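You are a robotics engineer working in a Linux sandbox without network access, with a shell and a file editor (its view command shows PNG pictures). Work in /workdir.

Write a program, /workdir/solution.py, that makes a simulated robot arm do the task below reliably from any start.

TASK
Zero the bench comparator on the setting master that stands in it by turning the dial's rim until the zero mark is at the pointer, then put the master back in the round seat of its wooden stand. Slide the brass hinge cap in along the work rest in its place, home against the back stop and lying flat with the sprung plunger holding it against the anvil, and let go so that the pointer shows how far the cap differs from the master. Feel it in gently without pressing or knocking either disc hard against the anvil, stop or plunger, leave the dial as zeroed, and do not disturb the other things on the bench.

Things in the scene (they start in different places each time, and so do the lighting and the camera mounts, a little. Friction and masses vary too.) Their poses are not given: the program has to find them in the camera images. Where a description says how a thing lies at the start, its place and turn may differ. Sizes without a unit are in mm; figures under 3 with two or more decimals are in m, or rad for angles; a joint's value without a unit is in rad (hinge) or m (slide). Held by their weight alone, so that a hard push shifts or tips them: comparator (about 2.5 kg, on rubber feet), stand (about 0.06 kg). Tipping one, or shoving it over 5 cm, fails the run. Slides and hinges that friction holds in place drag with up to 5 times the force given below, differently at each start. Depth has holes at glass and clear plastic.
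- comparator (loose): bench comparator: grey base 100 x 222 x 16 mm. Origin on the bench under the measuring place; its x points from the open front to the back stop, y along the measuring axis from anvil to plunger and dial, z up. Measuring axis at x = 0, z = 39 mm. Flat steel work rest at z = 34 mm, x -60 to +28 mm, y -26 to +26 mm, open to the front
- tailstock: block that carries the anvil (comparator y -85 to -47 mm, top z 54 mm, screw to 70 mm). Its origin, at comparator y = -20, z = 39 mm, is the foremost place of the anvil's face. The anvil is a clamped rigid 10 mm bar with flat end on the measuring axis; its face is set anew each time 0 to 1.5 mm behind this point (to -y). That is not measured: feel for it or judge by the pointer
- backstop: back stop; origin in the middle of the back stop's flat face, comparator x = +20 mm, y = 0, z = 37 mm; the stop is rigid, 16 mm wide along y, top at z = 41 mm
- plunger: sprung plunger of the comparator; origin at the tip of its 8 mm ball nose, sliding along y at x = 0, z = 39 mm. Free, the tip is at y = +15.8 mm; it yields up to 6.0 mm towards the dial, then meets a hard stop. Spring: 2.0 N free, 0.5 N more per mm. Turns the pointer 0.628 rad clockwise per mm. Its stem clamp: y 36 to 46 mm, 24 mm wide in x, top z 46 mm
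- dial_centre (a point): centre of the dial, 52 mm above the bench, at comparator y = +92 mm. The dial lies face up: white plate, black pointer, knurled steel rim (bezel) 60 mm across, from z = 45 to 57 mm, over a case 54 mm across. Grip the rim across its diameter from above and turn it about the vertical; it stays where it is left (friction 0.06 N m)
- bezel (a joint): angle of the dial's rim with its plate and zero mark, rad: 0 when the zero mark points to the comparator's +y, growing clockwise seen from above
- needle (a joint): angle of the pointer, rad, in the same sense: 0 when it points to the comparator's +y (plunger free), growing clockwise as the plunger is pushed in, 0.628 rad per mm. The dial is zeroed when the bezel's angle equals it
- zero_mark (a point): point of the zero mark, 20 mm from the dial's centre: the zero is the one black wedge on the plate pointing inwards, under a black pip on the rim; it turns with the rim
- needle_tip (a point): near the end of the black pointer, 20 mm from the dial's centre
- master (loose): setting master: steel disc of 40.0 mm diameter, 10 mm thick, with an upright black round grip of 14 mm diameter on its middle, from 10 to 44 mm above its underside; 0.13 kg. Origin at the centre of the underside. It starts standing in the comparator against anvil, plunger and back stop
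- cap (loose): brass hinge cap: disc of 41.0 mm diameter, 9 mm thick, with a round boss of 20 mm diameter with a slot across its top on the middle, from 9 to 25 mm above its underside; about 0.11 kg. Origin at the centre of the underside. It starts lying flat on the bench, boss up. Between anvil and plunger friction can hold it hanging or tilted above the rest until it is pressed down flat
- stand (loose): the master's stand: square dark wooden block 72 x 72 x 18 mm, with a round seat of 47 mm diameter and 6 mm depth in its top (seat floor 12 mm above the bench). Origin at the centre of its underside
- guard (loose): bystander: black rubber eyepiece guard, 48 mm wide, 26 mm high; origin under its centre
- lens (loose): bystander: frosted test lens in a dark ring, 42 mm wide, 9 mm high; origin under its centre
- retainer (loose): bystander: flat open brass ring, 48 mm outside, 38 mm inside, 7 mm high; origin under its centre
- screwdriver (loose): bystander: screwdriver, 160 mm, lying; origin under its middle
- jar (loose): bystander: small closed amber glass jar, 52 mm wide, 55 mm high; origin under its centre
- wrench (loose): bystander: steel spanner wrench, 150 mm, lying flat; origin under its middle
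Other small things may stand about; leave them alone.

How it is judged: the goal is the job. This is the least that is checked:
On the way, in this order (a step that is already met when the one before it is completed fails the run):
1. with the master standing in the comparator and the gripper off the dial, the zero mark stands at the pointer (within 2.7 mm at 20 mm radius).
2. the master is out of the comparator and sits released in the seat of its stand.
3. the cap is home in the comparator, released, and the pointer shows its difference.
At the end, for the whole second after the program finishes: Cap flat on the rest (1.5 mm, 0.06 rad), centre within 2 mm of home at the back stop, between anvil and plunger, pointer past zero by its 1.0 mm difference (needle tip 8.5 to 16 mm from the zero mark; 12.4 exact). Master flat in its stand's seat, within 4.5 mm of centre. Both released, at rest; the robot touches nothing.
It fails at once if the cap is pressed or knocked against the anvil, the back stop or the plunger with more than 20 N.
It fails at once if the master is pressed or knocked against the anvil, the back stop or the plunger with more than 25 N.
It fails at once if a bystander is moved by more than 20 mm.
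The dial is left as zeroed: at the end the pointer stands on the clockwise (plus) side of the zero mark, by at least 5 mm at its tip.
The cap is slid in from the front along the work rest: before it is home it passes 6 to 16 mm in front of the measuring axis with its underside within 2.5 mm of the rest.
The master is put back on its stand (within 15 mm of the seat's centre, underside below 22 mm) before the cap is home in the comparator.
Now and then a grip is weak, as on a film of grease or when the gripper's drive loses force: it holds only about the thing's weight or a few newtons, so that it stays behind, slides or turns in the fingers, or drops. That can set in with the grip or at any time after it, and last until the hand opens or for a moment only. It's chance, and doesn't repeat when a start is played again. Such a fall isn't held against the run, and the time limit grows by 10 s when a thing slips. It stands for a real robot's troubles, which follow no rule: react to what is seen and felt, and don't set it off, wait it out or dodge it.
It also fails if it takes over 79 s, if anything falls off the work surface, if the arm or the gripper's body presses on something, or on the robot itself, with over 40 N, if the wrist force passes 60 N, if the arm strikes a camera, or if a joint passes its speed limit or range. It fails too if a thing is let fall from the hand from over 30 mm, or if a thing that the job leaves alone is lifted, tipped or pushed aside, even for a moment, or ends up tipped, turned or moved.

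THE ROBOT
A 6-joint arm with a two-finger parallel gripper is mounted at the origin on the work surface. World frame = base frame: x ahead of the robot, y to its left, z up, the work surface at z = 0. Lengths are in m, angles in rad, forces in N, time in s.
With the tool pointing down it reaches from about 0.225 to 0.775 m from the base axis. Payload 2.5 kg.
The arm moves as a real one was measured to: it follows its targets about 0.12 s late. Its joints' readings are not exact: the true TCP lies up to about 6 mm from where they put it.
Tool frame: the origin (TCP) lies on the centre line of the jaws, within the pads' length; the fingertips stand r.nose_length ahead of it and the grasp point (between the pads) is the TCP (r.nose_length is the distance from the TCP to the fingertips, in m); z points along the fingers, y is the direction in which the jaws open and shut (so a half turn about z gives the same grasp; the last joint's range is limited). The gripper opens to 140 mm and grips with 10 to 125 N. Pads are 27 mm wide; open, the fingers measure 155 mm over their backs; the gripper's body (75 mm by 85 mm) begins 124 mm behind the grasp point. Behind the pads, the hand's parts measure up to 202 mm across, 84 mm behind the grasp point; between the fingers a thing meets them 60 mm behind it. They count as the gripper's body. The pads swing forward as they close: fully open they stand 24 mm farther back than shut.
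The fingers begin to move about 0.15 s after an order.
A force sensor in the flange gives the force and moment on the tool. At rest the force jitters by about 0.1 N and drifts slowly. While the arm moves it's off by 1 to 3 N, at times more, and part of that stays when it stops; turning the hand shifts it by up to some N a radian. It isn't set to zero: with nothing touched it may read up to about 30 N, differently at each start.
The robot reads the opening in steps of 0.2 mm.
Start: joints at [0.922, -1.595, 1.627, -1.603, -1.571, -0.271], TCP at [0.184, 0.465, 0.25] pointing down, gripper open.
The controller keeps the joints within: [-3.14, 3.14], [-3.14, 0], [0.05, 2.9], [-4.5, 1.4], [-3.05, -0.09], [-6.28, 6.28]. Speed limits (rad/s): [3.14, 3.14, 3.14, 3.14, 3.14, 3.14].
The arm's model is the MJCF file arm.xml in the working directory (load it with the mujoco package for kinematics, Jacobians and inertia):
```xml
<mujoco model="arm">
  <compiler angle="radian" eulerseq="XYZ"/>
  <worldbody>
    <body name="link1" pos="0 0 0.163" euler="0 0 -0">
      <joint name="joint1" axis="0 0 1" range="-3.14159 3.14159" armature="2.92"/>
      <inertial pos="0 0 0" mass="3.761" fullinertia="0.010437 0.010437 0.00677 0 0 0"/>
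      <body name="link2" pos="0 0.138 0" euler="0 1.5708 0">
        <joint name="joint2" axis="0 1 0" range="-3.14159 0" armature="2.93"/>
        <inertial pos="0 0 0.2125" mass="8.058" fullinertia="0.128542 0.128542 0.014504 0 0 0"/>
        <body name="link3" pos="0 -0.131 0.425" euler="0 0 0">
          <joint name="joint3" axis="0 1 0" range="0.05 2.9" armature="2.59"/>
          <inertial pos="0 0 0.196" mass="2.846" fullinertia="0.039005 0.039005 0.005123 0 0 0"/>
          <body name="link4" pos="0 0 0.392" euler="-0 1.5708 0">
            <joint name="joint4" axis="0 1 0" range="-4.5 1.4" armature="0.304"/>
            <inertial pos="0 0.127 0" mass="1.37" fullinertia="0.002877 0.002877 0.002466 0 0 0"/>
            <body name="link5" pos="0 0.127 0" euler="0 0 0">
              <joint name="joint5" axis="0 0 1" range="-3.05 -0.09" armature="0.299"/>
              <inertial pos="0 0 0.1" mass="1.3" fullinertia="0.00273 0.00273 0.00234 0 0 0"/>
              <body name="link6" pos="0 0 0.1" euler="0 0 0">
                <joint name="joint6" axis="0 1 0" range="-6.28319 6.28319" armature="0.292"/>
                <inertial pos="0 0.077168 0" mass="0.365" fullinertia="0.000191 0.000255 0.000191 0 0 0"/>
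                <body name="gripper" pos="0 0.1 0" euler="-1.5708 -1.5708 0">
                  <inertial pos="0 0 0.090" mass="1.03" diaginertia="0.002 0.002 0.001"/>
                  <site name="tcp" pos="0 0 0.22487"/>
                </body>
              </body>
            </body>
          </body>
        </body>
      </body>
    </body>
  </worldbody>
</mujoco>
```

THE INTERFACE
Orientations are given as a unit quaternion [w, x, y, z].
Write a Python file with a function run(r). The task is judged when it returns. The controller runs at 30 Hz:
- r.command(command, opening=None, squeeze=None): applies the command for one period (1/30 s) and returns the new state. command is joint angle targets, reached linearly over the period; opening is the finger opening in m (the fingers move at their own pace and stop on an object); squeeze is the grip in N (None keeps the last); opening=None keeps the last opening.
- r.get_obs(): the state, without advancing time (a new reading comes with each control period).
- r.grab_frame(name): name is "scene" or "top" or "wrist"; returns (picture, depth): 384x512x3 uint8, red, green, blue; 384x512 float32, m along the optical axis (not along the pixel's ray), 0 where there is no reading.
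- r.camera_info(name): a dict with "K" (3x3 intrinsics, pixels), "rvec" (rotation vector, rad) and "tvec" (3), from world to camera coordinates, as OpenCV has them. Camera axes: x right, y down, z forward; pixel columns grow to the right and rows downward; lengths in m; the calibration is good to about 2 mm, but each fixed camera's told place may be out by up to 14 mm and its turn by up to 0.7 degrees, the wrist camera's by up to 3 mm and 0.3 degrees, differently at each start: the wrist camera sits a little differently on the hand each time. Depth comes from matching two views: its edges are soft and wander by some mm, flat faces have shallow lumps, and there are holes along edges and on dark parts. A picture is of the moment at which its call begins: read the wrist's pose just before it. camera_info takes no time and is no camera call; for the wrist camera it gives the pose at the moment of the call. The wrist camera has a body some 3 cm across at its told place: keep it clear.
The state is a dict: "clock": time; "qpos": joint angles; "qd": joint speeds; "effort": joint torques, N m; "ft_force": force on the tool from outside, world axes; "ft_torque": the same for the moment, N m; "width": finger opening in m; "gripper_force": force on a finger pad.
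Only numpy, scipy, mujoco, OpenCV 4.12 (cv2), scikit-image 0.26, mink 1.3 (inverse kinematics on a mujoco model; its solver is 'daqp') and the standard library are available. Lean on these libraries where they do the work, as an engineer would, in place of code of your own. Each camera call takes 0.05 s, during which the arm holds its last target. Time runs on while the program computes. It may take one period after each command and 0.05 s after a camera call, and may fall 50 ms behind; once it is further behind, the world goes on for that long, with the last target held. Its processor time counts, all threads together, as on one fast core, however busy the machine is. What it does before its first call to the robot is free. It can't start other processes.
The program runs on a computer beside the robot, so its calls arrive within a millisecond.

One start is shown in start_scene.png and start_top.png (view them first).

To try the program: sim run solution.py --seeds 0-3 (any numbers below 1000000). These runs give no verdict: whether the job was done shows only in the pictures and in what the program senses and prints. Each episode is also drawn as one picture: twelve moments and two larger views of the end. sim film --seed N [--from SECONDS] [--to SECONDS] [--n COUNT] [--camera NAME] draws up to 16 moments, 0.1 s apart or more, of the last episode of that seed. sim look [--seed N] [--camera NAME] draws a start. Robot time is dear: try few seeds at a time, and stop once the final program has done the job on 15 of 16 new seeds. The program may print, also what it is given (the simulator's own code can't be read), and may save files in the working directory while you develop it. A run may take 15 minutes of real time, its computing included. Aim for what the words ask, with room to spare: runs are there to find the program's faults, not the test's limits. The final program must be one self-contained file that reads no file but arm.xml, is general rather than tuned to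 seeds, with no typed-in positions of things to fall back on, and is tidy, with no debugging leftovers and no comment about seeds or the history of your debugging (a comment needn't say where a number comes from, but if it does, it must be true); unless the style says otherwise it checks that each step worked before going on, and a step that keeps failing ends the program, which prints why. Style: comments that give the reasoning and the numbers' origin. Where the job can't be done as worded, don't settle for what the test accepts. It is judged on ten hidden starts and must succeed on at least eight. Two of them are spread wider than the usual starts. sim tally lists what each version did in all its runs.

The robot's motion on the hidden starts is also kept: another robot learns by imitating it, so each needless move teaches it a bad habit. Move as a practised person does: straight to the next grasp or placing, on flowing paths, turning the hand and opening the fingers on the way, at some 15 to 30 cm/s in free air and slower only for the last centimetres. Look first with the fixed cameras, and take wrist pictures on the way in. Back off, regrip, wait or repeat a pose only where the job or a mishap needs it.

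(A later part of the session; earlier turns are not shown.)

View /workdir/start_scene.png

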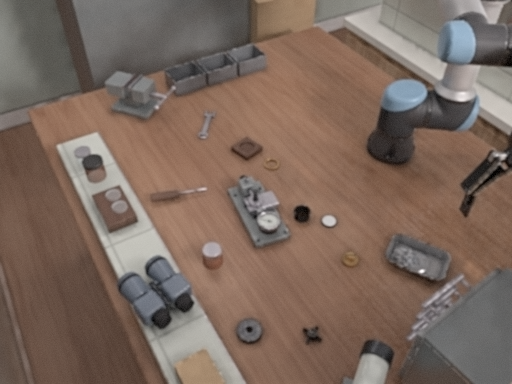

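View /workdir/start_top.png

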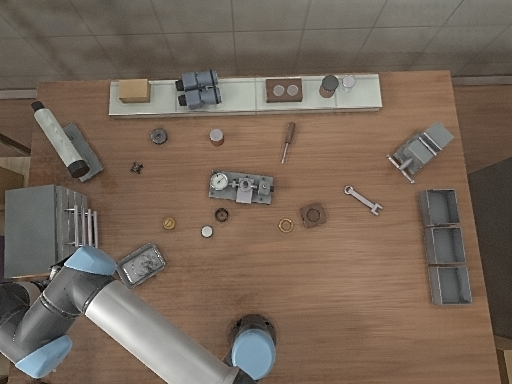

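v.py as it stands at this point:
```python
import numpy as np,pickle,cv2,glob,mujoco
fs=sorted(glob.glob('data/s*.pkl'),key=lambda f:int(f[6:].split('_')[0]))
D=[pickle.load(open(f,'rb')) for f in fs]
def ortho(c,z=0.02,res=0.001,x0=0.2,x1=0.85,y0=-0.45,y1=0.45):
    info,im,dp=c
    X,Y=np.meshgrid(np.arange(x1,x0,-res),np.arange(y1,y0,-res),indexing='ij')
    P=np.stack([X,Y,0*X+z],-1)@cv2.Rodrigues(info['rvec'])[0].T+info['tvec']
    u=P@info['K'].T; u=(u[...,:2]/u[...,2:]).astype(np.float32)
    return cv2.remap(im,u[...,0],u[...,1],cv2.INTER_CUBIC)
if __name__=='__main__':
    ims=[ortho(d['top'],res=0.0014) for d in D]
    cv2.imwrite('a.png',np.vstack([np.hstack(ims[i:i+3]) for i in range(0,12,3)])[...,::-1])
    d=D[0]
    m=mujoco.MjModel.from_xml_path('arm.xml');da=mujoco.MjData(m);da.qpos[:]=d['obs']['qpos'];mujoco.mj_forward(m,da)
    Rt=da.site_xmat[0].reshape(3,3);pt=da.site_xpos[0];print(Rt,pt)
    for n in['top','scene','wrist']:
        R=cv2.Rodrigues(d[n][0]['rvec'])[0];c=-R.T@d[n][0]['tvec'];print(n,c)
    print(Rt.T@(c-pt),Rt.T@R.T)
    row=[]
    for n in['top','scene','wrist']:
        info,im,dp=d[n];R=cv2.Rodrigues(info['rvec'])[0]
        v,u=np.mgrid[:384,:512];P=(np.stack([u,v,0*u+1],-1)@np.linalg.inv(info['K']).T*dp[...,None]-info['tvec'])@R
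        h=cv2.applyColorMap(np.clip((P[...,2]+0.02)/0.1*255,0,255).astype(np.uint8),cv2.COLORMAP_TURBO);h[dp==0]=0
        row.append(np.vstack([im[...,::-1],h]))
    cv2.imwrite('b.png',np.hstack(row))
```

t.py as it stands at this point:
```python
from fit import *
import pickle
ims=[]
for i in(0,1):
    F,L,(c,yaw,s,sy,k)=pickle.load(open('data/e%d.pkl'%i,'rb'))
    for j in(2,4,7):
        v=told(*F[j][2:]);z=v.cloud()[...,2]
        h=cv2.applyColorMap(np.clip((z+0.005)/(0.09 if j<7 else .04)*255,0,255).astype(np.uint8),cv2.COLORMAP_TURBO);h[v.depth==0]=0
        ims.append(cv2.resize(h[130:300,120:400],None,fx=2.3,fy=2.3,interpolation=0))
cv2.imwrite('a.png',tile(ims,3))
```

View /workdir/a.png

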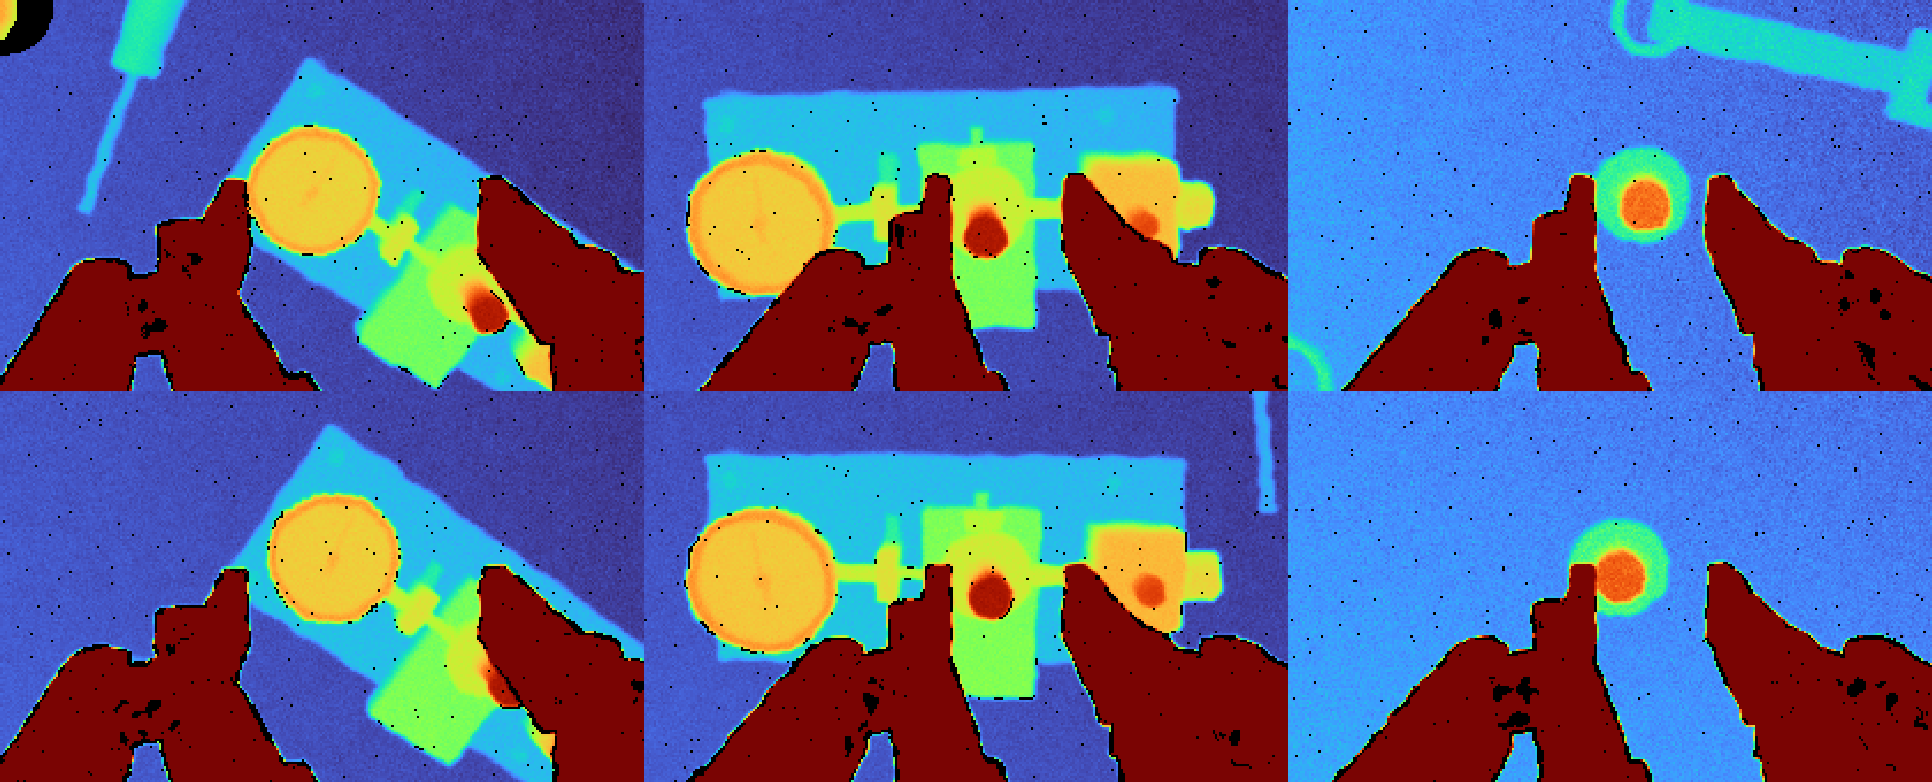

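```bash
cd /workdir; cat > p1.py <<'E'
"""Zero a bench comparator on its master, stow the master, and gauge the hinge cap.

The top camera says roughly where things are. The wrist camera, calibrated on the hand's own
pads, measures each thing on the way in, so the arm's joint errors cancel. The last
millimetres into the seat and the comparator are felt with the force sensor.

The hand always points down. A pose is [x, y, z, yaw]; the hand's yaw is the heading of the
tool's x axis, the side on which the camera sits. Lengths are in m; shapes are drawn in mm.
"""
from collections import deque, namedtuple
from functools import cached_property

import cv2
import mink
import mujoco
import numpy as np
from scipy.ndimage import gaussian_filter1d
from scipy.optimize import least_squares

MM = 1e-3
DT = 1 / 30

# From the task's description, in the comparator's frame.
DIAL_Y, PLATE_Z, RIM_BOTTOM, RIM_TOP = 92 * MM, 52 * MM, 45 * MM, 57 * MM
REST_Z, STOP_X, PLUNGER_FREE_Y = 34 * MM, 20 * MM, 15.8 * MM
DIAL_GAIN = 0.628 / MM  # pointer angle per plunger travel
SEAT_Z = 12 * MM
HUB_Z = 54.5 * MM  # top of the pointer's hub, measured in the wrist camera's depth


class Mishap(Exception):
    """A step went wrong in a way that another try may mend."""


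class GiveUp(Exception):
    """The job cannot be finished."""


def rot(angle):
    return np.array([[np.cos(angle), -np.sin(angle)], [np.sin(angle), np.cos(angle)]])


def wrap(angle):
    return (angle + np.pi) % (2 * np.pi) - np.pi


def offset(pose, x=0.0, y=0.0, z=0.0, yaw=0.0):
    """The pose shifted and turned in its own frame."""
    return pose + np.r_[rot(pose[3]) @ [x, y], z, yaw]


def local(pose, point):
    """A world point in the frame of the pose."""
    return np.r_[rot(-pose[3]) @ (point[:2] - pose[:2]), point[2] - pose[2]]


def place(points, pose):
    """Points given in the frame of the pose, in the world."""
    return np.concatenate([points[..., :2] @ rot(pose[3]).T, points[..., 2:]], -1) + pose[:3]


# ---------------------------------------------------------------- models of the things

# An outline is a 2 x N x 3 array: points on edges, and neighbours that give the edges' direction.
def segment(a, b, count):
    a, b = np.array(a, float), np.array(b, float)
    points = a + np.linspace(0.08, 0.92, count)[:, None] * (b - a)
    return np.stack([points, points + 0.001 * (b - a)]) * MM


def circle(x, y, z, radius, count):
    a = np.linspace(0, 2 * np.pi, count, endpoint=False) + np.array([[0], [0.01]])
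    return np.stack([x + radius * np.cos(a), y + radius * np.sin(a), np.full_like(a, z)], -1) * MM


def rectangle(x0, x1, y0, y1, z, count):
    corners = [(x0, y0, z), (x1, y0, z), (x1, y1, z), (x0, y1, z)]
    return np.hstack([segment(corners[i - 1], corners[i], count) for i in range(4)])


def comparator_relief(x, y):
    """The base's place under the origin and the tailstock's width were measured in pictures."""
    h = 16.0 * ((abs(x) < 50) & (abs(y - 17) < 111))
    h[(abs(x + 16) < 44) & (abs(y) < 26)] = 34
    h[(abs(x) < 12) & (abs(y - 41) < 5)] = 46
    h[(abs(x) < 18) & (abs(y + 66) < 19)] = 54
    h[np.hypot(x, y - 92) < 30] = 53
    return h, (abs(x) < 68) & (abs(y - 17) < 125) & (np.hypot(x, y) > 22)


def stand_relief(x, y):
    square = np.maximum(abs(x), abs(y))
    return 18.0 * (square < 36) - 6.0 * (np.hypot(x, y) < 23.5), square < 48


def disc_relief(radius, thickness, knob_radius, height):
    def relief(x, y):
        r = np.hypot(x, y)
        return np.where(r < knob_radius, height, thickness * (r < radius)), r < radius + 3
    return relief


# relief(x, y) gives the height and the region to compare; span is that region's radius.
Shape = namedtuple('Shape', 'name relief span outline brass', defaults=[False])
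COMPARATOR = Shape('comparator', comparator_relief, 160 * MM, np.hstack([
    rectangle(-50, 50, -94, 128, 16, 20), rectangle(-60, 28, -26, 26, 34, 10),
    circle(0, 92, 57, 29.5, 40)]))
STAND = Shape('stand', stand_relief, 68 * MM, np.hstack([
    rectangle(-36, 36, -36, 36, 18, 12), circle(0, 0, 18, 23.5, 40)]))
MASTER = Shape('master', disc_relief(20, 10.0, 7, 44.0), 24 * MM, np.hstack([
    circle(0, 0, 10, 20, 40), circle(0, 0, 44, 7, 24)]))
CAP = Shape('cap', disc_relief(20.5, 9.0, 10, 25.0), 24 * MM, np.hstack([
    circle(0, 0, 9, 20.5, 48), circle(0, 0, 25, 10, 24)]), brass=True)

# The edges of the fully open pads that the wrist camera sees, in the tool frame. The sizes are
# the mean of fits over a dozen starts, over which the camera's mounting error averages out.
PAD_OUTLINE = np.hstack([segment(a, b, count) for s in (1, -1) for a, b, count in (
    ((-12.5, 70 * s, -9), (12.5, 70 * s, -9), 12),
    ((-12.5, 70 * s, -9), (-12.5, 70 * s, -34), 12),
    ((12.5, 75.8 * s, -9), (12.5, 75.8 * s, -44), 8),
    ((12.5, 71 * s, -9), (12.5, 75 * s, -9), 6))])


# ---------------------------------------------------------------- vision

class View:
    """One picture with its depth and camera pose."""

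    def __init__(self, info, image, depth, shift=0.0, ceiling=np.inf):
        self.K, self.R = info['K'], cv2.Rodrigues(np.asarray(info['rvec'], float))[0]
        self.eye = -self.R.T @ info['tvec'] + shift
        self.image, self.depth = image.astype(np.float32), depth
        self.ceiling = ceiling  # world height above which points are taken for the hand

    def project(self, points):
        u = (points - self.eye) @ (self.K @ self.R).T
        return u[..., :2] / u[..., 2:]

    def sample(self, picture, points):
        u = self.project(points).astype(np.float32)
        return cv2.remap(picture, u[..., 0], u[..., 1], cv2.INTER_LINEAR)

    @cached_property
    def cloud(self):
        """World points and colours of the pixels that have depth and lie near the bench."""
        v, u = np.nonzero(self.depth > 0)
        rays = np.c_[u, v, np.ones(len(u))] @ (np.linalg.inv(self.K).T @ self.R)
        points = self.eye + rays * self.depth[v, u, None]
        keep = (points[:, 2] > -0.04) & (points[:, 2] < self.ceiling)
        return points[keep], self.image[v[keep], u[keep]]

    @cached_property
    def bench(self):
        """Plane z = a x + b y + c of the bench as this view has it, tilt errors included."""
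        points = self.cloud[0][::23]
        A, z = np.c_[points[:, :2], np.ones(len(points))], points[:, 2]
        keep = abs(z - np.median(z[abs(z) < 0.03])) < 12 * MM
        for band in (8 * MM, 5 * MM, 4 * MM, 3 * MM):
            plane = np.linalg.lstsq(A[keep], z[keep], rcond=None)[0]
            keep = abs(A @ plane - z) < band
        return plane

    def bench_z(self, xy):
        return xy @ self.bench[:2] + self.bench[2]

    def grid(self, centre, half, cell):
        """Plan view: the first cell's place, and each cell's seen flag, height (mm), yellowness."""
        points, colours = self.cloud
        count = np.round(np.broadcast_to(half, 2) / cell).astype(int)
        corner, size = centre[:2] - count * cell, 2 * count + 1
        keep = np.all(abs(points[:, :2] - centre[:2]) < (count + 0.49) * cell, axis=1)
        points, (red, green, blue) = points[keep], colours[keep].T
        index = np.round((points[:, :2] - corner) / cell).astype(int) @ [size[1], 1]
        # Zero for grey and near zero for the orange wood, whatever the light; brass is 0.1 to 0.3.
        yellow = (green - blue - 0.8 * (red - green)) / (red + 20)
        hits, height, yellow = (
            np.bincount(index, w, size.prod()).reshape(size).astype(np.float32)
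            for w in (None, (points[:, 2] - self.bench_z(points[:, :2])) / MM, yellow))
        seen, hits = (hits > 0).astype(np.float32), np.maximum(hits, 1)
        return corner, seen, height / hits, yellow / hits


def correlate(picture, kernel):
    return cv2.filter2D(picture, -1, kernel.astype(np.float32), borderType=cv2.BORDER_CONSTANT)


def match(view, shape, centre, window, cell, yaws=(0.0,)):
    """Slide a shape's relief over the depth near a place; return its pose and its misfit.

    The misfit is the variance of the height error over that of the relief: near 0 for the
    thing itself, 1 for bare bench. Hidden cells are left out, and the thing may stand on anything.
    """
    corner, seen, height, yellow = view.grid(centre, np.add(window, shape.span), cell)
    n = int(shape.span / cell)
    gx, gy = np.mgrid[-n:n + 1, -n:n + 1] * cell / MM
    best = None, np.inf
    for yaw in yaws:
        c, s = np.cos(yaw), np.sin(yaw)
        relief, region = shape.relief(c * gx + s * gy, c * gy - s * gx)
        relief = cv2.GaussianBlur(relief, (0, 0), 0.7) * region
        count = np.maximum(correlate(seen, region), 1)
        h, t = correlate(height, region) / count, correlate(seen, relief) / count
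        var_h = correlate(height ** 2, region) / count - h * h
        var_t = correlate(seen, relief ** 2) / count - t * t
        cov = correlate(height, relief) / count - h * t
        misfit = (var_h + var_t - 2 * cov) / np.maximum(var_t, 1)
        if shape.brass:
            tint = correlate(yellow, region) / count - np.median(yellow[seen > 0])
            misfit += np.clip(1 - tint / 0.06, 0, 1)
        misfit[(count < 0.3 * region.sum()) | (var_t < 0.4 * relief[region].var())] = np.inf
        inner = misfit[n:-n, n:-n]
        i, j = np.add(np.unravel_index(np.argmin(inner), inner.shape), n)
        if misfit[i, j] < best[1]:
            xy = corner + cell * np.array([i, j])
            best = np.r_[xy, view.bench_z(xy) + (h - t)[i, j] * MM, yaw], misfit[i, j]
    return best


def fit_edges(view, picture, outline, start, reaches, scale, hidden=None):
    """Move outline(x) onto the picture's strongest nearby edges, searching less far (px) each
    round; return x and the share of the outline that found an edge."""
    x = start
    for reach in reaches:
        points = outline(x)
        u, ahead = view.project(points)
        normal = (ahead - u)[:, ::-1] * [1, -1] / np.linalg.norm(ahead - u, axis=1)[:, None]
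        steps = np.arange(-reach - 0.5, reach + 0.51, 1 / 8)
        across = (u[:, None] + steps[:, None] * normal[:, None]).astype(np.float32)
        profile = cv2.remap(picture, across[..., 0], across[..., 1], cv2.INTER_CUBIC)
        profile = profile.reshape(len(u), len(steps), -1)
        contrast = np.linalg.norm(profile[:, 8:] - profile[:, :-8], axis=2)
        peak = np.argmax(contrast, axis=1)
        found = (peak > 0) & (peak < contrast.shape[1] - 1) & (contrast.max(axis=1) > 10)
        if hidden:
            found &= ~hidden(points[0])
        edge = u + steps[peak + 4, None] * normal

        def errors(p):
            gap = np.sum((view.project(outline(p)[0]) - edge) * normal, axis=1)
            return np.r_[gap[found], 0.4 * (p - start) / scale]
        fit = least_squares(errors, x, loss='cauchy', f_scale=0.4, x_scale=scale, ftol=1e-3)
        x = fit.x
    return x, np.sum(abs(fit.fun[:-len(x)]) < 0.7) / len(u)


def locate(view, shape, guess, window, yaws=(0.0,)):
    """Pose of a thing in a wrist view, or None: depth finds it, the sharper colour edges fix it."""
    pose, misfit = match(view, shape, guess, window, 2 * MM, guess[3] + np.asarray(yaws))
    if misfit > 0.45:
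        return None
    nearest = cv2.erode(np.where(view.depth > 0, view.depth, 9), np.ones((5, 5), np.uint8))

    def hidden(points):
        return view.sample(nearest, points[None])[0] < (points - view.eye) @ view.R[2] - 15 * MM

    def moved(x):
        return pose + np.insert(x, 2, 0)
    x, _ = fit_edges(view, view.image, lambda x: place(shape.outline, moved(x)), np.zeros(3),
                     (3, 1.5), np.array([3 * MM, 3 * MM, 0.03]), hidden)
    return moved(x)


def camera_error(view, tool_axes, tcp):
    """Shift, in the tool frame, that makes the wrist camera see the open pads where they are."""
    def outline(x):
        return (PAD_OUTLINE + x) @ tool_axes.T + tcp
    hand = np.float32(255) * ((view.depth > 0) & (view.depth < 0.3))
    hand = cv2.GaussianBlur(cv2.medianBlur(hand, 3), (0, 0), 1)
    scale = np.full(3, 5 * MM)
    x, _ = fit_edges(view, hand, outline, np.zeros(3), (9, 3), scale)
    x, share = fit_edges(view, view.image, outline, x, (3, 1.5, 1.5), scale)
    if share < 0.35:
        raise GiveUp('the pads were not found in the wrist picture')
    return -x


Dial = namedtuple('Dial', 'centre pointer reading')


def read_dial(view, comparator):
    """The dial's centre, the pointer's angle, and its angle past the zero mark (clockwise)."""
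    grey = view.image.mean(axis=2)
    centre = offset(comparator, y=DIAL_Y)
    # The hub is the widest dark spot near the middle of the plate.
    step = 0.125 * MM
    x, y = np.mgrid[-64:65, -64:65] * step
    patch = view.sample(grey, place(np.dstack([x, y, np.full_like(x, HUB_Z)]), centre))
    patch = cv2.GaussianBlur(patch, (0, 0), 1.3 * MM / step)
    patch[np.hypot(x, y) > 4 * MM] = np.inf
    hub = np.unravel_index(np.argmin(patch), patch.shape)
    centre = offset(centre, x[hub], y[hub])

    angles = np.linspace(0, 2 * np.pi, 720, endpoint=False)
    per_rad = len(angles) / (2 * np.pi)

    def darkness(r0, r1, z, width):
        """How much darker than its neighbours each spoke is, ring by ring."""
        r = np.linspace(r0, r1, 9)[:, None] * MM
        ring = np.dstack([r * np.sin(angles), r * np.cos(angles), np.full((9, len(angles)), z)])
        ring = gaussian_filter1d(view.sample(grey, place(ring, centre)), 0.3 * width * per_rad,
                                 axis=1, mode='wrap')
        side = round(width * per_rad)
        around = np.minimum(np.roll(ring, side, 1), np.roll(ring, -side, 1))
        return 1 - ring / np.maximum(around, 1)
    # The pointer's tail ends 8 mm out and the wedge begins at 17 mm: between is only the pointer.
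    pointer = darkness(10, 16, HUB_Z - 1 * MM, 0.13).mean(axis=0)
    # The thin pointer hardly shows at the wedge's width; the pip on the rim marks it again.
    zero = (darkness(20, 24, PLATE_Z, 0.2).mean(axis=0)
            + 0.5 * darkness(26.5, 28.5, RIM_TOP, 0.14).mean(axis=0))
    if pointer.max() < 0.06 or zero.max() < 0.15:
        raise Mishap('the dial cannot be read')
    pointer, zero = angles[np.argmax(pointer)], angles[np.argmax(zero)]
    return Dial(centre, pointer, wrap(pointer - zero))


def survey(view):
    """Rough poses of comparator, stand and cap from a fixed camera; None for what is not seen."""
    centre, window = np.array([0.45, 0.0]), np.array([0.35, 0.62])  # the arm's reach, ahead of it
    poses = []
    for shape, cell, degrees in ((COMPARATOR, 8 * MM, range(-90, 91, 6)),
                                 (STAND, 6 * MM, range(0, 90, 15)), (CAP, 4 * MM, [0])):
        pose, misfit = match(view, shape, centre, window, cell, np.radians(degrees))
        poses.append(pose * [1, 1, 0, 1] if misfit < 0.7 else None)
    return poses
E
cat > t.py <<'E'
from p1 import *
import p1,fit
from v import D
import pickle,time
np.set_printoptions(suppress=True,precision=2,linewidth=200)
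m=mujoco.MjModel.from_xml_path('arm.xml');da=mujoco.MjData(m)
def tool(q):
    da.qpos[:]=q;mujoco.mj_forward(m,da);return da.site_xmat[0].reshape(3,3).copy(),da.site_xpos[0].copy()
om=p1.match
def mm(*a,**k):
    r=om(*a,**k);print('[%s %.2f]'%(a[1].name,r[1]),end=' ');return r
p1.match=mm
for d in D:
  for cam in('top','scene'):
    t=time.time();print([None if p is None else (p*1000).astype(int).tolist() for p in survey(View(*d[cam],ceiling=.12))],round(time.time()-t,2))
ims=[]
for i in(0,1):
    F,L,(c,yaw,s,sy,k)=pickle.load(open('data/e%d.pkl'%i,'rb'))
    e=camera_error(View(*F[0][2:]),*tool(F[0][1]['qpos']));print('cam',e/MM)
    def V(j):
        R,p=tool(F[j][1]['qpos']);return View(*F[j][2:],shift=R@e,ceiling=p[2]-.02)
    for j in(1,2,3,4):
        v=V(j);t=time.time();C=locate(v,COMPARATOR,np.r_[c,0,yaw],.035,np.radians([-6,-3,0,3,6]));d=read_dial(v,C);t=time.time()-t
        M=locate(v,MASTER,C,.008)
        print(j,C/MM,'hub',local(C,d.centre)/MM,'ptr %.3f rd %.3f'%(d.pointer,d.reading),'M',None if M is None else local(C,M)/MM,round(t,3),'bench',v.bench_z(C[:2])/MM)
        v.image=v.image.astype(np.uint8)
        if j in(2,4):ims.append(fit.draw(v,place(COMPARATOR.outline,C),[],3))
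    for j,S,g in((5,STAND,np.r_[s,0,sy]),(6,CAP,np.r_[k,0,0]),(7,CAP,np.r_[k,0,0])):
        v=V(j);P=locate(v,S,g,.03,np.radians([-10,-5,0,5,10]) if S is STAND else [0]);print(P/MM)
        v.image=v.image.astype(np.uint8)
        if j<7:ims.append(fit.draw(v,place(S.outline,P),[],5))
cv2.imwrite('a.png',fit.tile(ims,2))
E
export OMP_NUM_THREADS=1 OPENBLAS_NUM_THREADS=1; python t.py
```

View /workdir/a.png

```text
[comparator 0.17] [stand 0.23] [cap 0.21] [[570, 103, 0, 209], [498, -330, 0, 1308], [578, 352, 0, 0]] 2.32
[comparator 0.19] [stand 0.30] [cap 0.18] [[578, 79, 0, 209], [516, -348, 0, 1047], [598, 331, 0, 0]] 2.31
[comparator 0.18] [stand 0.19] [cap 0.18] [[641, -144, 0, -209], [408, 299, 0, 1308], [402, -352, 0, 0]] 2.31
[comparator 0.23] [stand 0.29] [cap 0.44] [[610, -152, 0, -209], [378, 293, 0, 1308], [374, -352, 0, 0]] 2.28
[comparator 0.20] [stand 0.23] [cap 0.23] [[426, 0, 0, 104], [648, 197, 0, 261], [486, -268, 0, 0]] 2.29
[comparator 0.21] [stand 0.25] [cap 0.31] [[418, 0, 0, 104], [648, 203, 0, 261], [490, -260, 0, 0]] 2.28
[comparator 0.15] [stand 0.25] [cap 0.16] [[522, 40, 0, -209], [594, 323, 0, 1308], [442, -312, 0, 0]] 2.25
[comparator 0.26] [stand 0.20] [cap 0.28] [[522, 32, 0, -209], [588, 323, 0, 1308], [450, -316, 0, 0]] 2.28
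[comparator 0.18] [stand 0.24] [cap 0.22] [[522, 111, 0, -104], [570, -306, 0, 261], [646, 180, 0, 0]] 2.22
[comparator 0.19] [stand 0.29] [cap 0.23] [[522, 103, 0, -104], [576, -312, 0, 261], [650, 176, 0, 0]] 2.25
[comparator 0.13] [stand 0.25] [cap 0.13] [[626, 48, 0, -209], [600, -258, 0, 1308], [514, 248, 0, 0]] 2.24
[comparator 0.23] [stand 0.33] [cap 0.11] [[602, 55, 0, -209], [582, -246, 0, 1308], [494, 256, 0, 0]] 2.24
[comparator 0.17] [stand 0.18] [cap 0.16] [[578, 40, 0, -104], [444, -378, 0, 261], [450, 176, 0, 0]] 2.28
[comparator 0.25] [stand 0.24] [cap 0.20] [[586, 40, 0, 0], [462, -378, 0, 261], [466, 180, 0, 0]] 2.36
[comparator 0.15] [stand 0.26] [cap 0.16] [[562, -95, 0, -104], [450, -390, 0, 261], [486, 436, 0, 0]] 2.34
[comparator 0.31] [stand 0.39] [cap 0.19] [[546, -87, 0, -104], [426, -372, 0, 261], [474, 444, 0, 0]] 2.28
[comparator 0.23] [stand 0.26] [cap 0.15] [[514, 16, 0, 209], [408, 275, 0, 261], [398, -368, 0, 0]] 2.38
[comparator 0.24] [stand 0.29] [cap 0.35] [[514, 8, 0, 104], [414, 275, 0, 261], [406, -372, 0, 0]] 2.54
[comparator 0.16] [stand 0.30] [cap 0.20] [[490, 32, 0, 104], [624, 197, 0, 1308], [374, -436, 0, 0]] 2.41
[comparator 0.27] [stand 0.24] [cap 0.61] [[458, 24, 0, 104], [600, 197, 0, 1308], [354, -436, 0, 0]] 2.34
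[comparator 0.17] [stand 0.25] [cap 0.24] [[490, 24, 0, -209], [450, -312, 0, 261], [410, 376, 0, 0]] 2.28
[comparator 0.24] [stand 0.28] [cap 0.16] [[490, 16, 0, -209], [462, -318, 0, 261], [418, 364, 0, 0]] 2.29
[comparator 0.22] [stand 0.27] [cap 0.27] [[498, 24, 0, -209], [570, -186, 0, 1308], [542, 308, 0, 0]] 2.34
[comparator 0.26] [stand 0.34] [cap 0.14] [[490, 24, 0, -209], [564, -180, 0, 1308], [546, 315, 0, 0]] 2.29
cam [ 0.53 -0.59  0.5 ]
[comparator 0.27] [master 1.17] 1 [ 622.79 -139.42    0.48 -247.43] hub [-0.38 91.62  0.  ] ptr 1.580 rd 0.463 M None 0.628 bench -1.765715336024173
[comparator 0.17] [master 0.45] 2 [ 624.29 -139.26    2.12 -268.44] hub [ 0.25 92.    0.  ] ptr 1.553 rd 0.463 M [ 1.7  -1.95 37.52] 0.608 bench 0.12553816552661382
[comparator 0.21] [master 0.60] 3 [ 624.06 -140.67    2.8  -246.17] hub [ 3.12 92.63  0.  ] ptr 1.562 rd 0.454 M None 0.611 bench -0.1760280099293854
[comparator 0.20] [master 0.40] 4 [ 627.48 -139.68    2.9  -261.  ] hub [ 0.25 89.62  0.  ] ptr 1.518 rd 0.445 M [ 0.37 -1.79 36.65] 0.609 bench 0.8581536615337926
[stand 0.64] 
Traceback (most recent call last):
  File "/workdir/t.py", line 29, in <module>
    v=V(j);P=locate(v,S,g,.03,np.radians([-10,-5,0,5,10]) if S is STAND else [0]);print(P/MM)
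                                                                                        ~^~~
TypeError: unsupported operand type(s) for /: 'NoneType' and 'float'
```

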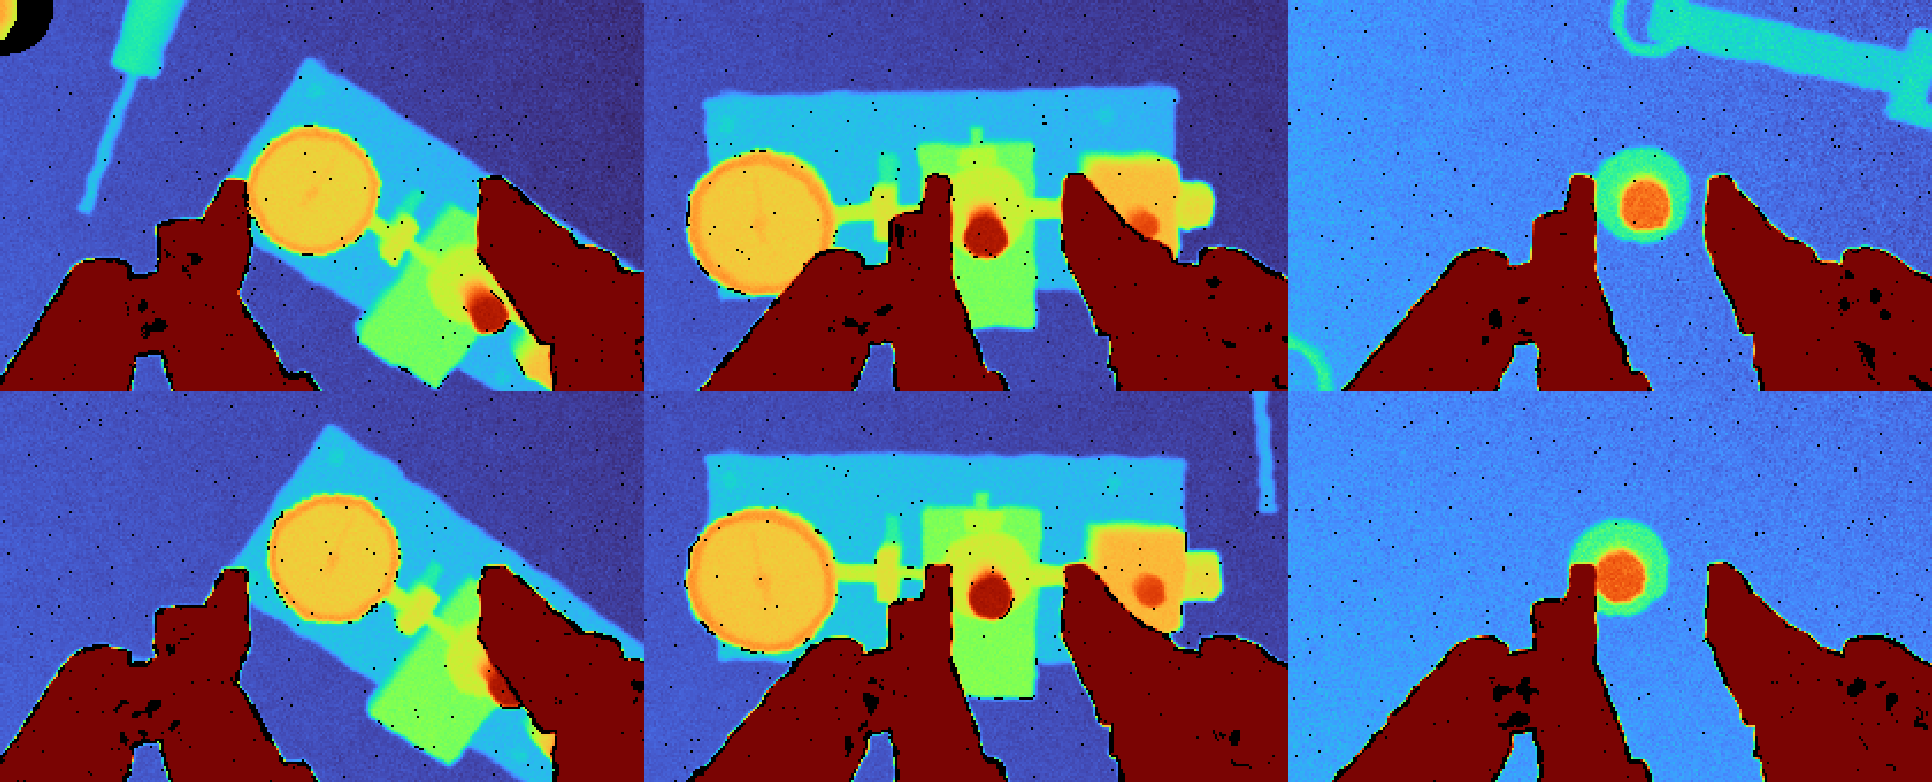

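```bash
cd /workdir; python - <<'E'
s=open('p1.py').read()
s=s.replace('''        v, u = np.nonzero(self.depth > 0)
''','''        # Depth is smeared across steps, leaving points in mid-air: drop pixels on a steep slope.
        box = np.ones((3, 3), np.uint8)
        step = cv2.dilate(self.depth, box) - cv2.erode(np.where(self.depth > 0, self.depth, 9), box)
        v, u = np.nonzero((self.depth > 0) & (step < 0.025 * self.depth))
''')
s=s.replace("cv2.filter2D(picture, -1, kernel.astype(np.float32), borderType=cv2.BORDER_CONSTANT)","cv2.matchTemplate(picture, kernel.astype(np.float32), cv2.TM_CCORR)")
s=s.replace('''        inner = misfit[n:-n, n:-n]
        i, j = np.add(np.unravel_index(np.argmin(inner), inner.shape), n)
''','''        i, j = np.unravel_index(np.argmin(misfit), misfit.shape)
''').replace("np.array([i, j])","np.array([i + n, j + n])")
open('p1.py','w').write(s)
s=open('t.py').read().replace("for d in D:","for d in D[:2]:").replace("print(P/MM)","print(P)\n        if P is None:continue")
open('t.py','w').write(s)
E
export OMP_NUM_THREADS=1 OPENBLAS_NUM_THREADS=1; python -m cProfile -s tottime t.py | head -50
```

View /workdir/a.png

```text
[comparator 0.15] [stand 0.23] [cap 0.21] [[570, 103, 0, 209], [498, -330, 0, 1308], [578, 352, 0, 0]] 0.2
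[comparator 0.16] [stand 0.30] [cap 0.18] [[578, 79, 0, 209], [516, -348, 0, 1047], [598, 331, 0, 0]] 0.2
[comparator 0.17] [stand 0.19] [cap 0.18] [[634, -144, 0, -314], [408, 299, 0, 1308], [402, -352, 0, 0]] 0.19
[comparator 0.21] [stand 0.29] [cap 0.44] [[610, -152, 0, -209], [378, 293, 0, 1308], [374, -352, 0, 0]] 0.2
cam [ 0.53 -0.59  0.5 ]
[comparator 0.08] [master 0.07] 1 [ 623.63 -140.47   -1.64 -239.38] hub [-0.25 91.5   0.  ] ptr 1.580 rd 0.454 M [-2.65  0.1  35.4 ] 0.374 bench -1.8417493189584535
[comparator 0.04] [master 0.08] 2 [ 625.06 -139.58    0.51 -258.11] hub [-0.   91.87  0.  ] ptr 1.562 rd 0.454 M [ 0.82 -1.57 35.11] 0.348 bench 0.06935133093884972
[comparator 0.12] [master 0.34] 3 [ 624.67 -140.12    0.5  -264.57] hub [ 0.25 92.    0.  ] ptr 1.553 rd 0.463 M [ 2.03  2.41 33.76] 0.356 bench -0.26465107637543234
[comparator 0.10] [master 0.11] 4 [ 627.36 -139.58    0.7  -257.77] hub [-0.   90.38  0.  ] ptr 1.527 rd 0.454 M [-0.19 -1.12 35.5 ] 0.351 bench 0.8389432076693929
[stand 0.04] [0.39 0.3  0.   1.36]
[cap 0.05] [ 0.4  -0.35  0.    0.  ]
[cap 0.06] [ 0.4  -0.35  0.    0.01]
cam [-1.21 -1.    2.68]
[comparator 0.04] [master 0.18] 1 [570.02  41.65  -2.17 -85.31] hub [ 0.5 91.5  0. ] ptr 1.396 rd 0.288 M [ 0.74 -0.41 34.47] 0.344 bench -2.416132133161871
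[comparator 0.04] [master 0.07] 2 [572.69  42.72  -0.86 -81.46] hub [ 0.37 91.75  0.  ] ptr 1.440 rd 0.332 M [-0.36 -1.13 34.59] 0.339 bench -1.2940066119792801
[comparator 0.11] [master 0.36] 3 [573.28  42.63   0.08 -84.11] hub [ 0.63 91.75  0.  ] ptr 1.396 rd 0.297 M [-0.66 -1.05 32.35] 0.339 bench -1.4352864220977612
[comparator 0.11] [master 0.07] 4 [575.37  43.42  -0.41 -77.9 ] hub [ 0.75 90.    0.  ] ptr 1.309 rd 0.262 M [-0.64 -2.03 34.98] 0.34 bench -0.6968138165723659
[stand 0.04] [ 0.45 -0.37 -0.    0.33]
[cap 0.06] [ 0.45  0.18 -0.   -0.  ]
[cap 0.05] [ 0.45  0.18 -0.   -0.  ]
         828922 function calls (810865 primitive calls) in 5.570 seconds

   Ordered by: internal time

   ncalls  tottime  percall  cumtime  percall filename:lineno(function)
     1292    2.937    0.002    2.937    0.002 {matchTemplate}
       18    0.322    0.018    0.397    0.022 p1.py:143(cloud)
       34    0.228    0.007    0.784    0.023 p1.py:169(grid)
     4668    0.132    0.000    0.132    0.000 {method 'reduce' of 'numpy.ufunc' objects}
        1    0.103    0.103    0.103    0.103 {imwrite}
       34    0.086    0.003    3.948    0.116 p1.py:190(match)
   102/99    0.066    0.001    0.071    0.001 {built-in method _imp.create_dynamic}
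      583    0.064    0.000    0.064    0.000 {built-in method marshal.loads}
       14    0.063    0.004    0.063    0.004 {built-in method _pickle.load}
   102/83    0.062    0.001    0.115    0.001 {built-in method _imp.exec_dynamic}
      164    0.056    0.000    0.063    0.000 p1.py:81(comparator_relief)
     1185    0.053    0.000    0.072    0.000 _index_tricks_impl.py:344(__getitem__)
     1087    0.037    0.000    0.037    0.000 {method 'read' of '_io.BufferedReader' objects}
     4763    0.034    0.000    0.034    0.000 {method 'astype' of 'numpy.ndarray' objects}
      929    0.033    0.000    0.044    0.000 p1.py:57(place)
     1149    0.029    0.000    0.029    0.000 p1.py:135(project)
       12    0.028    0.002    0.028    0.002 shape_base.py:295(hstack)
      224    0.026    0.000    0.026    0.000 {GaussianBlur}
       18    0.024    0.001    0.024    0.001 {method 'nonzero' of 'numpy.ndarray' objects}
     9989    0.023    0.000    0.024    0.000 {built-in method numpy.array}
      911    0.018    0.000    0.049    0.000 _function_base_impl.py:5473(insert)
       18    0.018    0.001    0.048    0.003 p1.py:155(bench)
        1    0.018    0.018    0.018    0.018 shape_base.py:220(vstack)
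       72    0.017    0.000    0.020    0.000 _linalg.py:2442(lstsq)
     1011    0.017    0.000    0.163    0.000 p1.py:240(errors)
```

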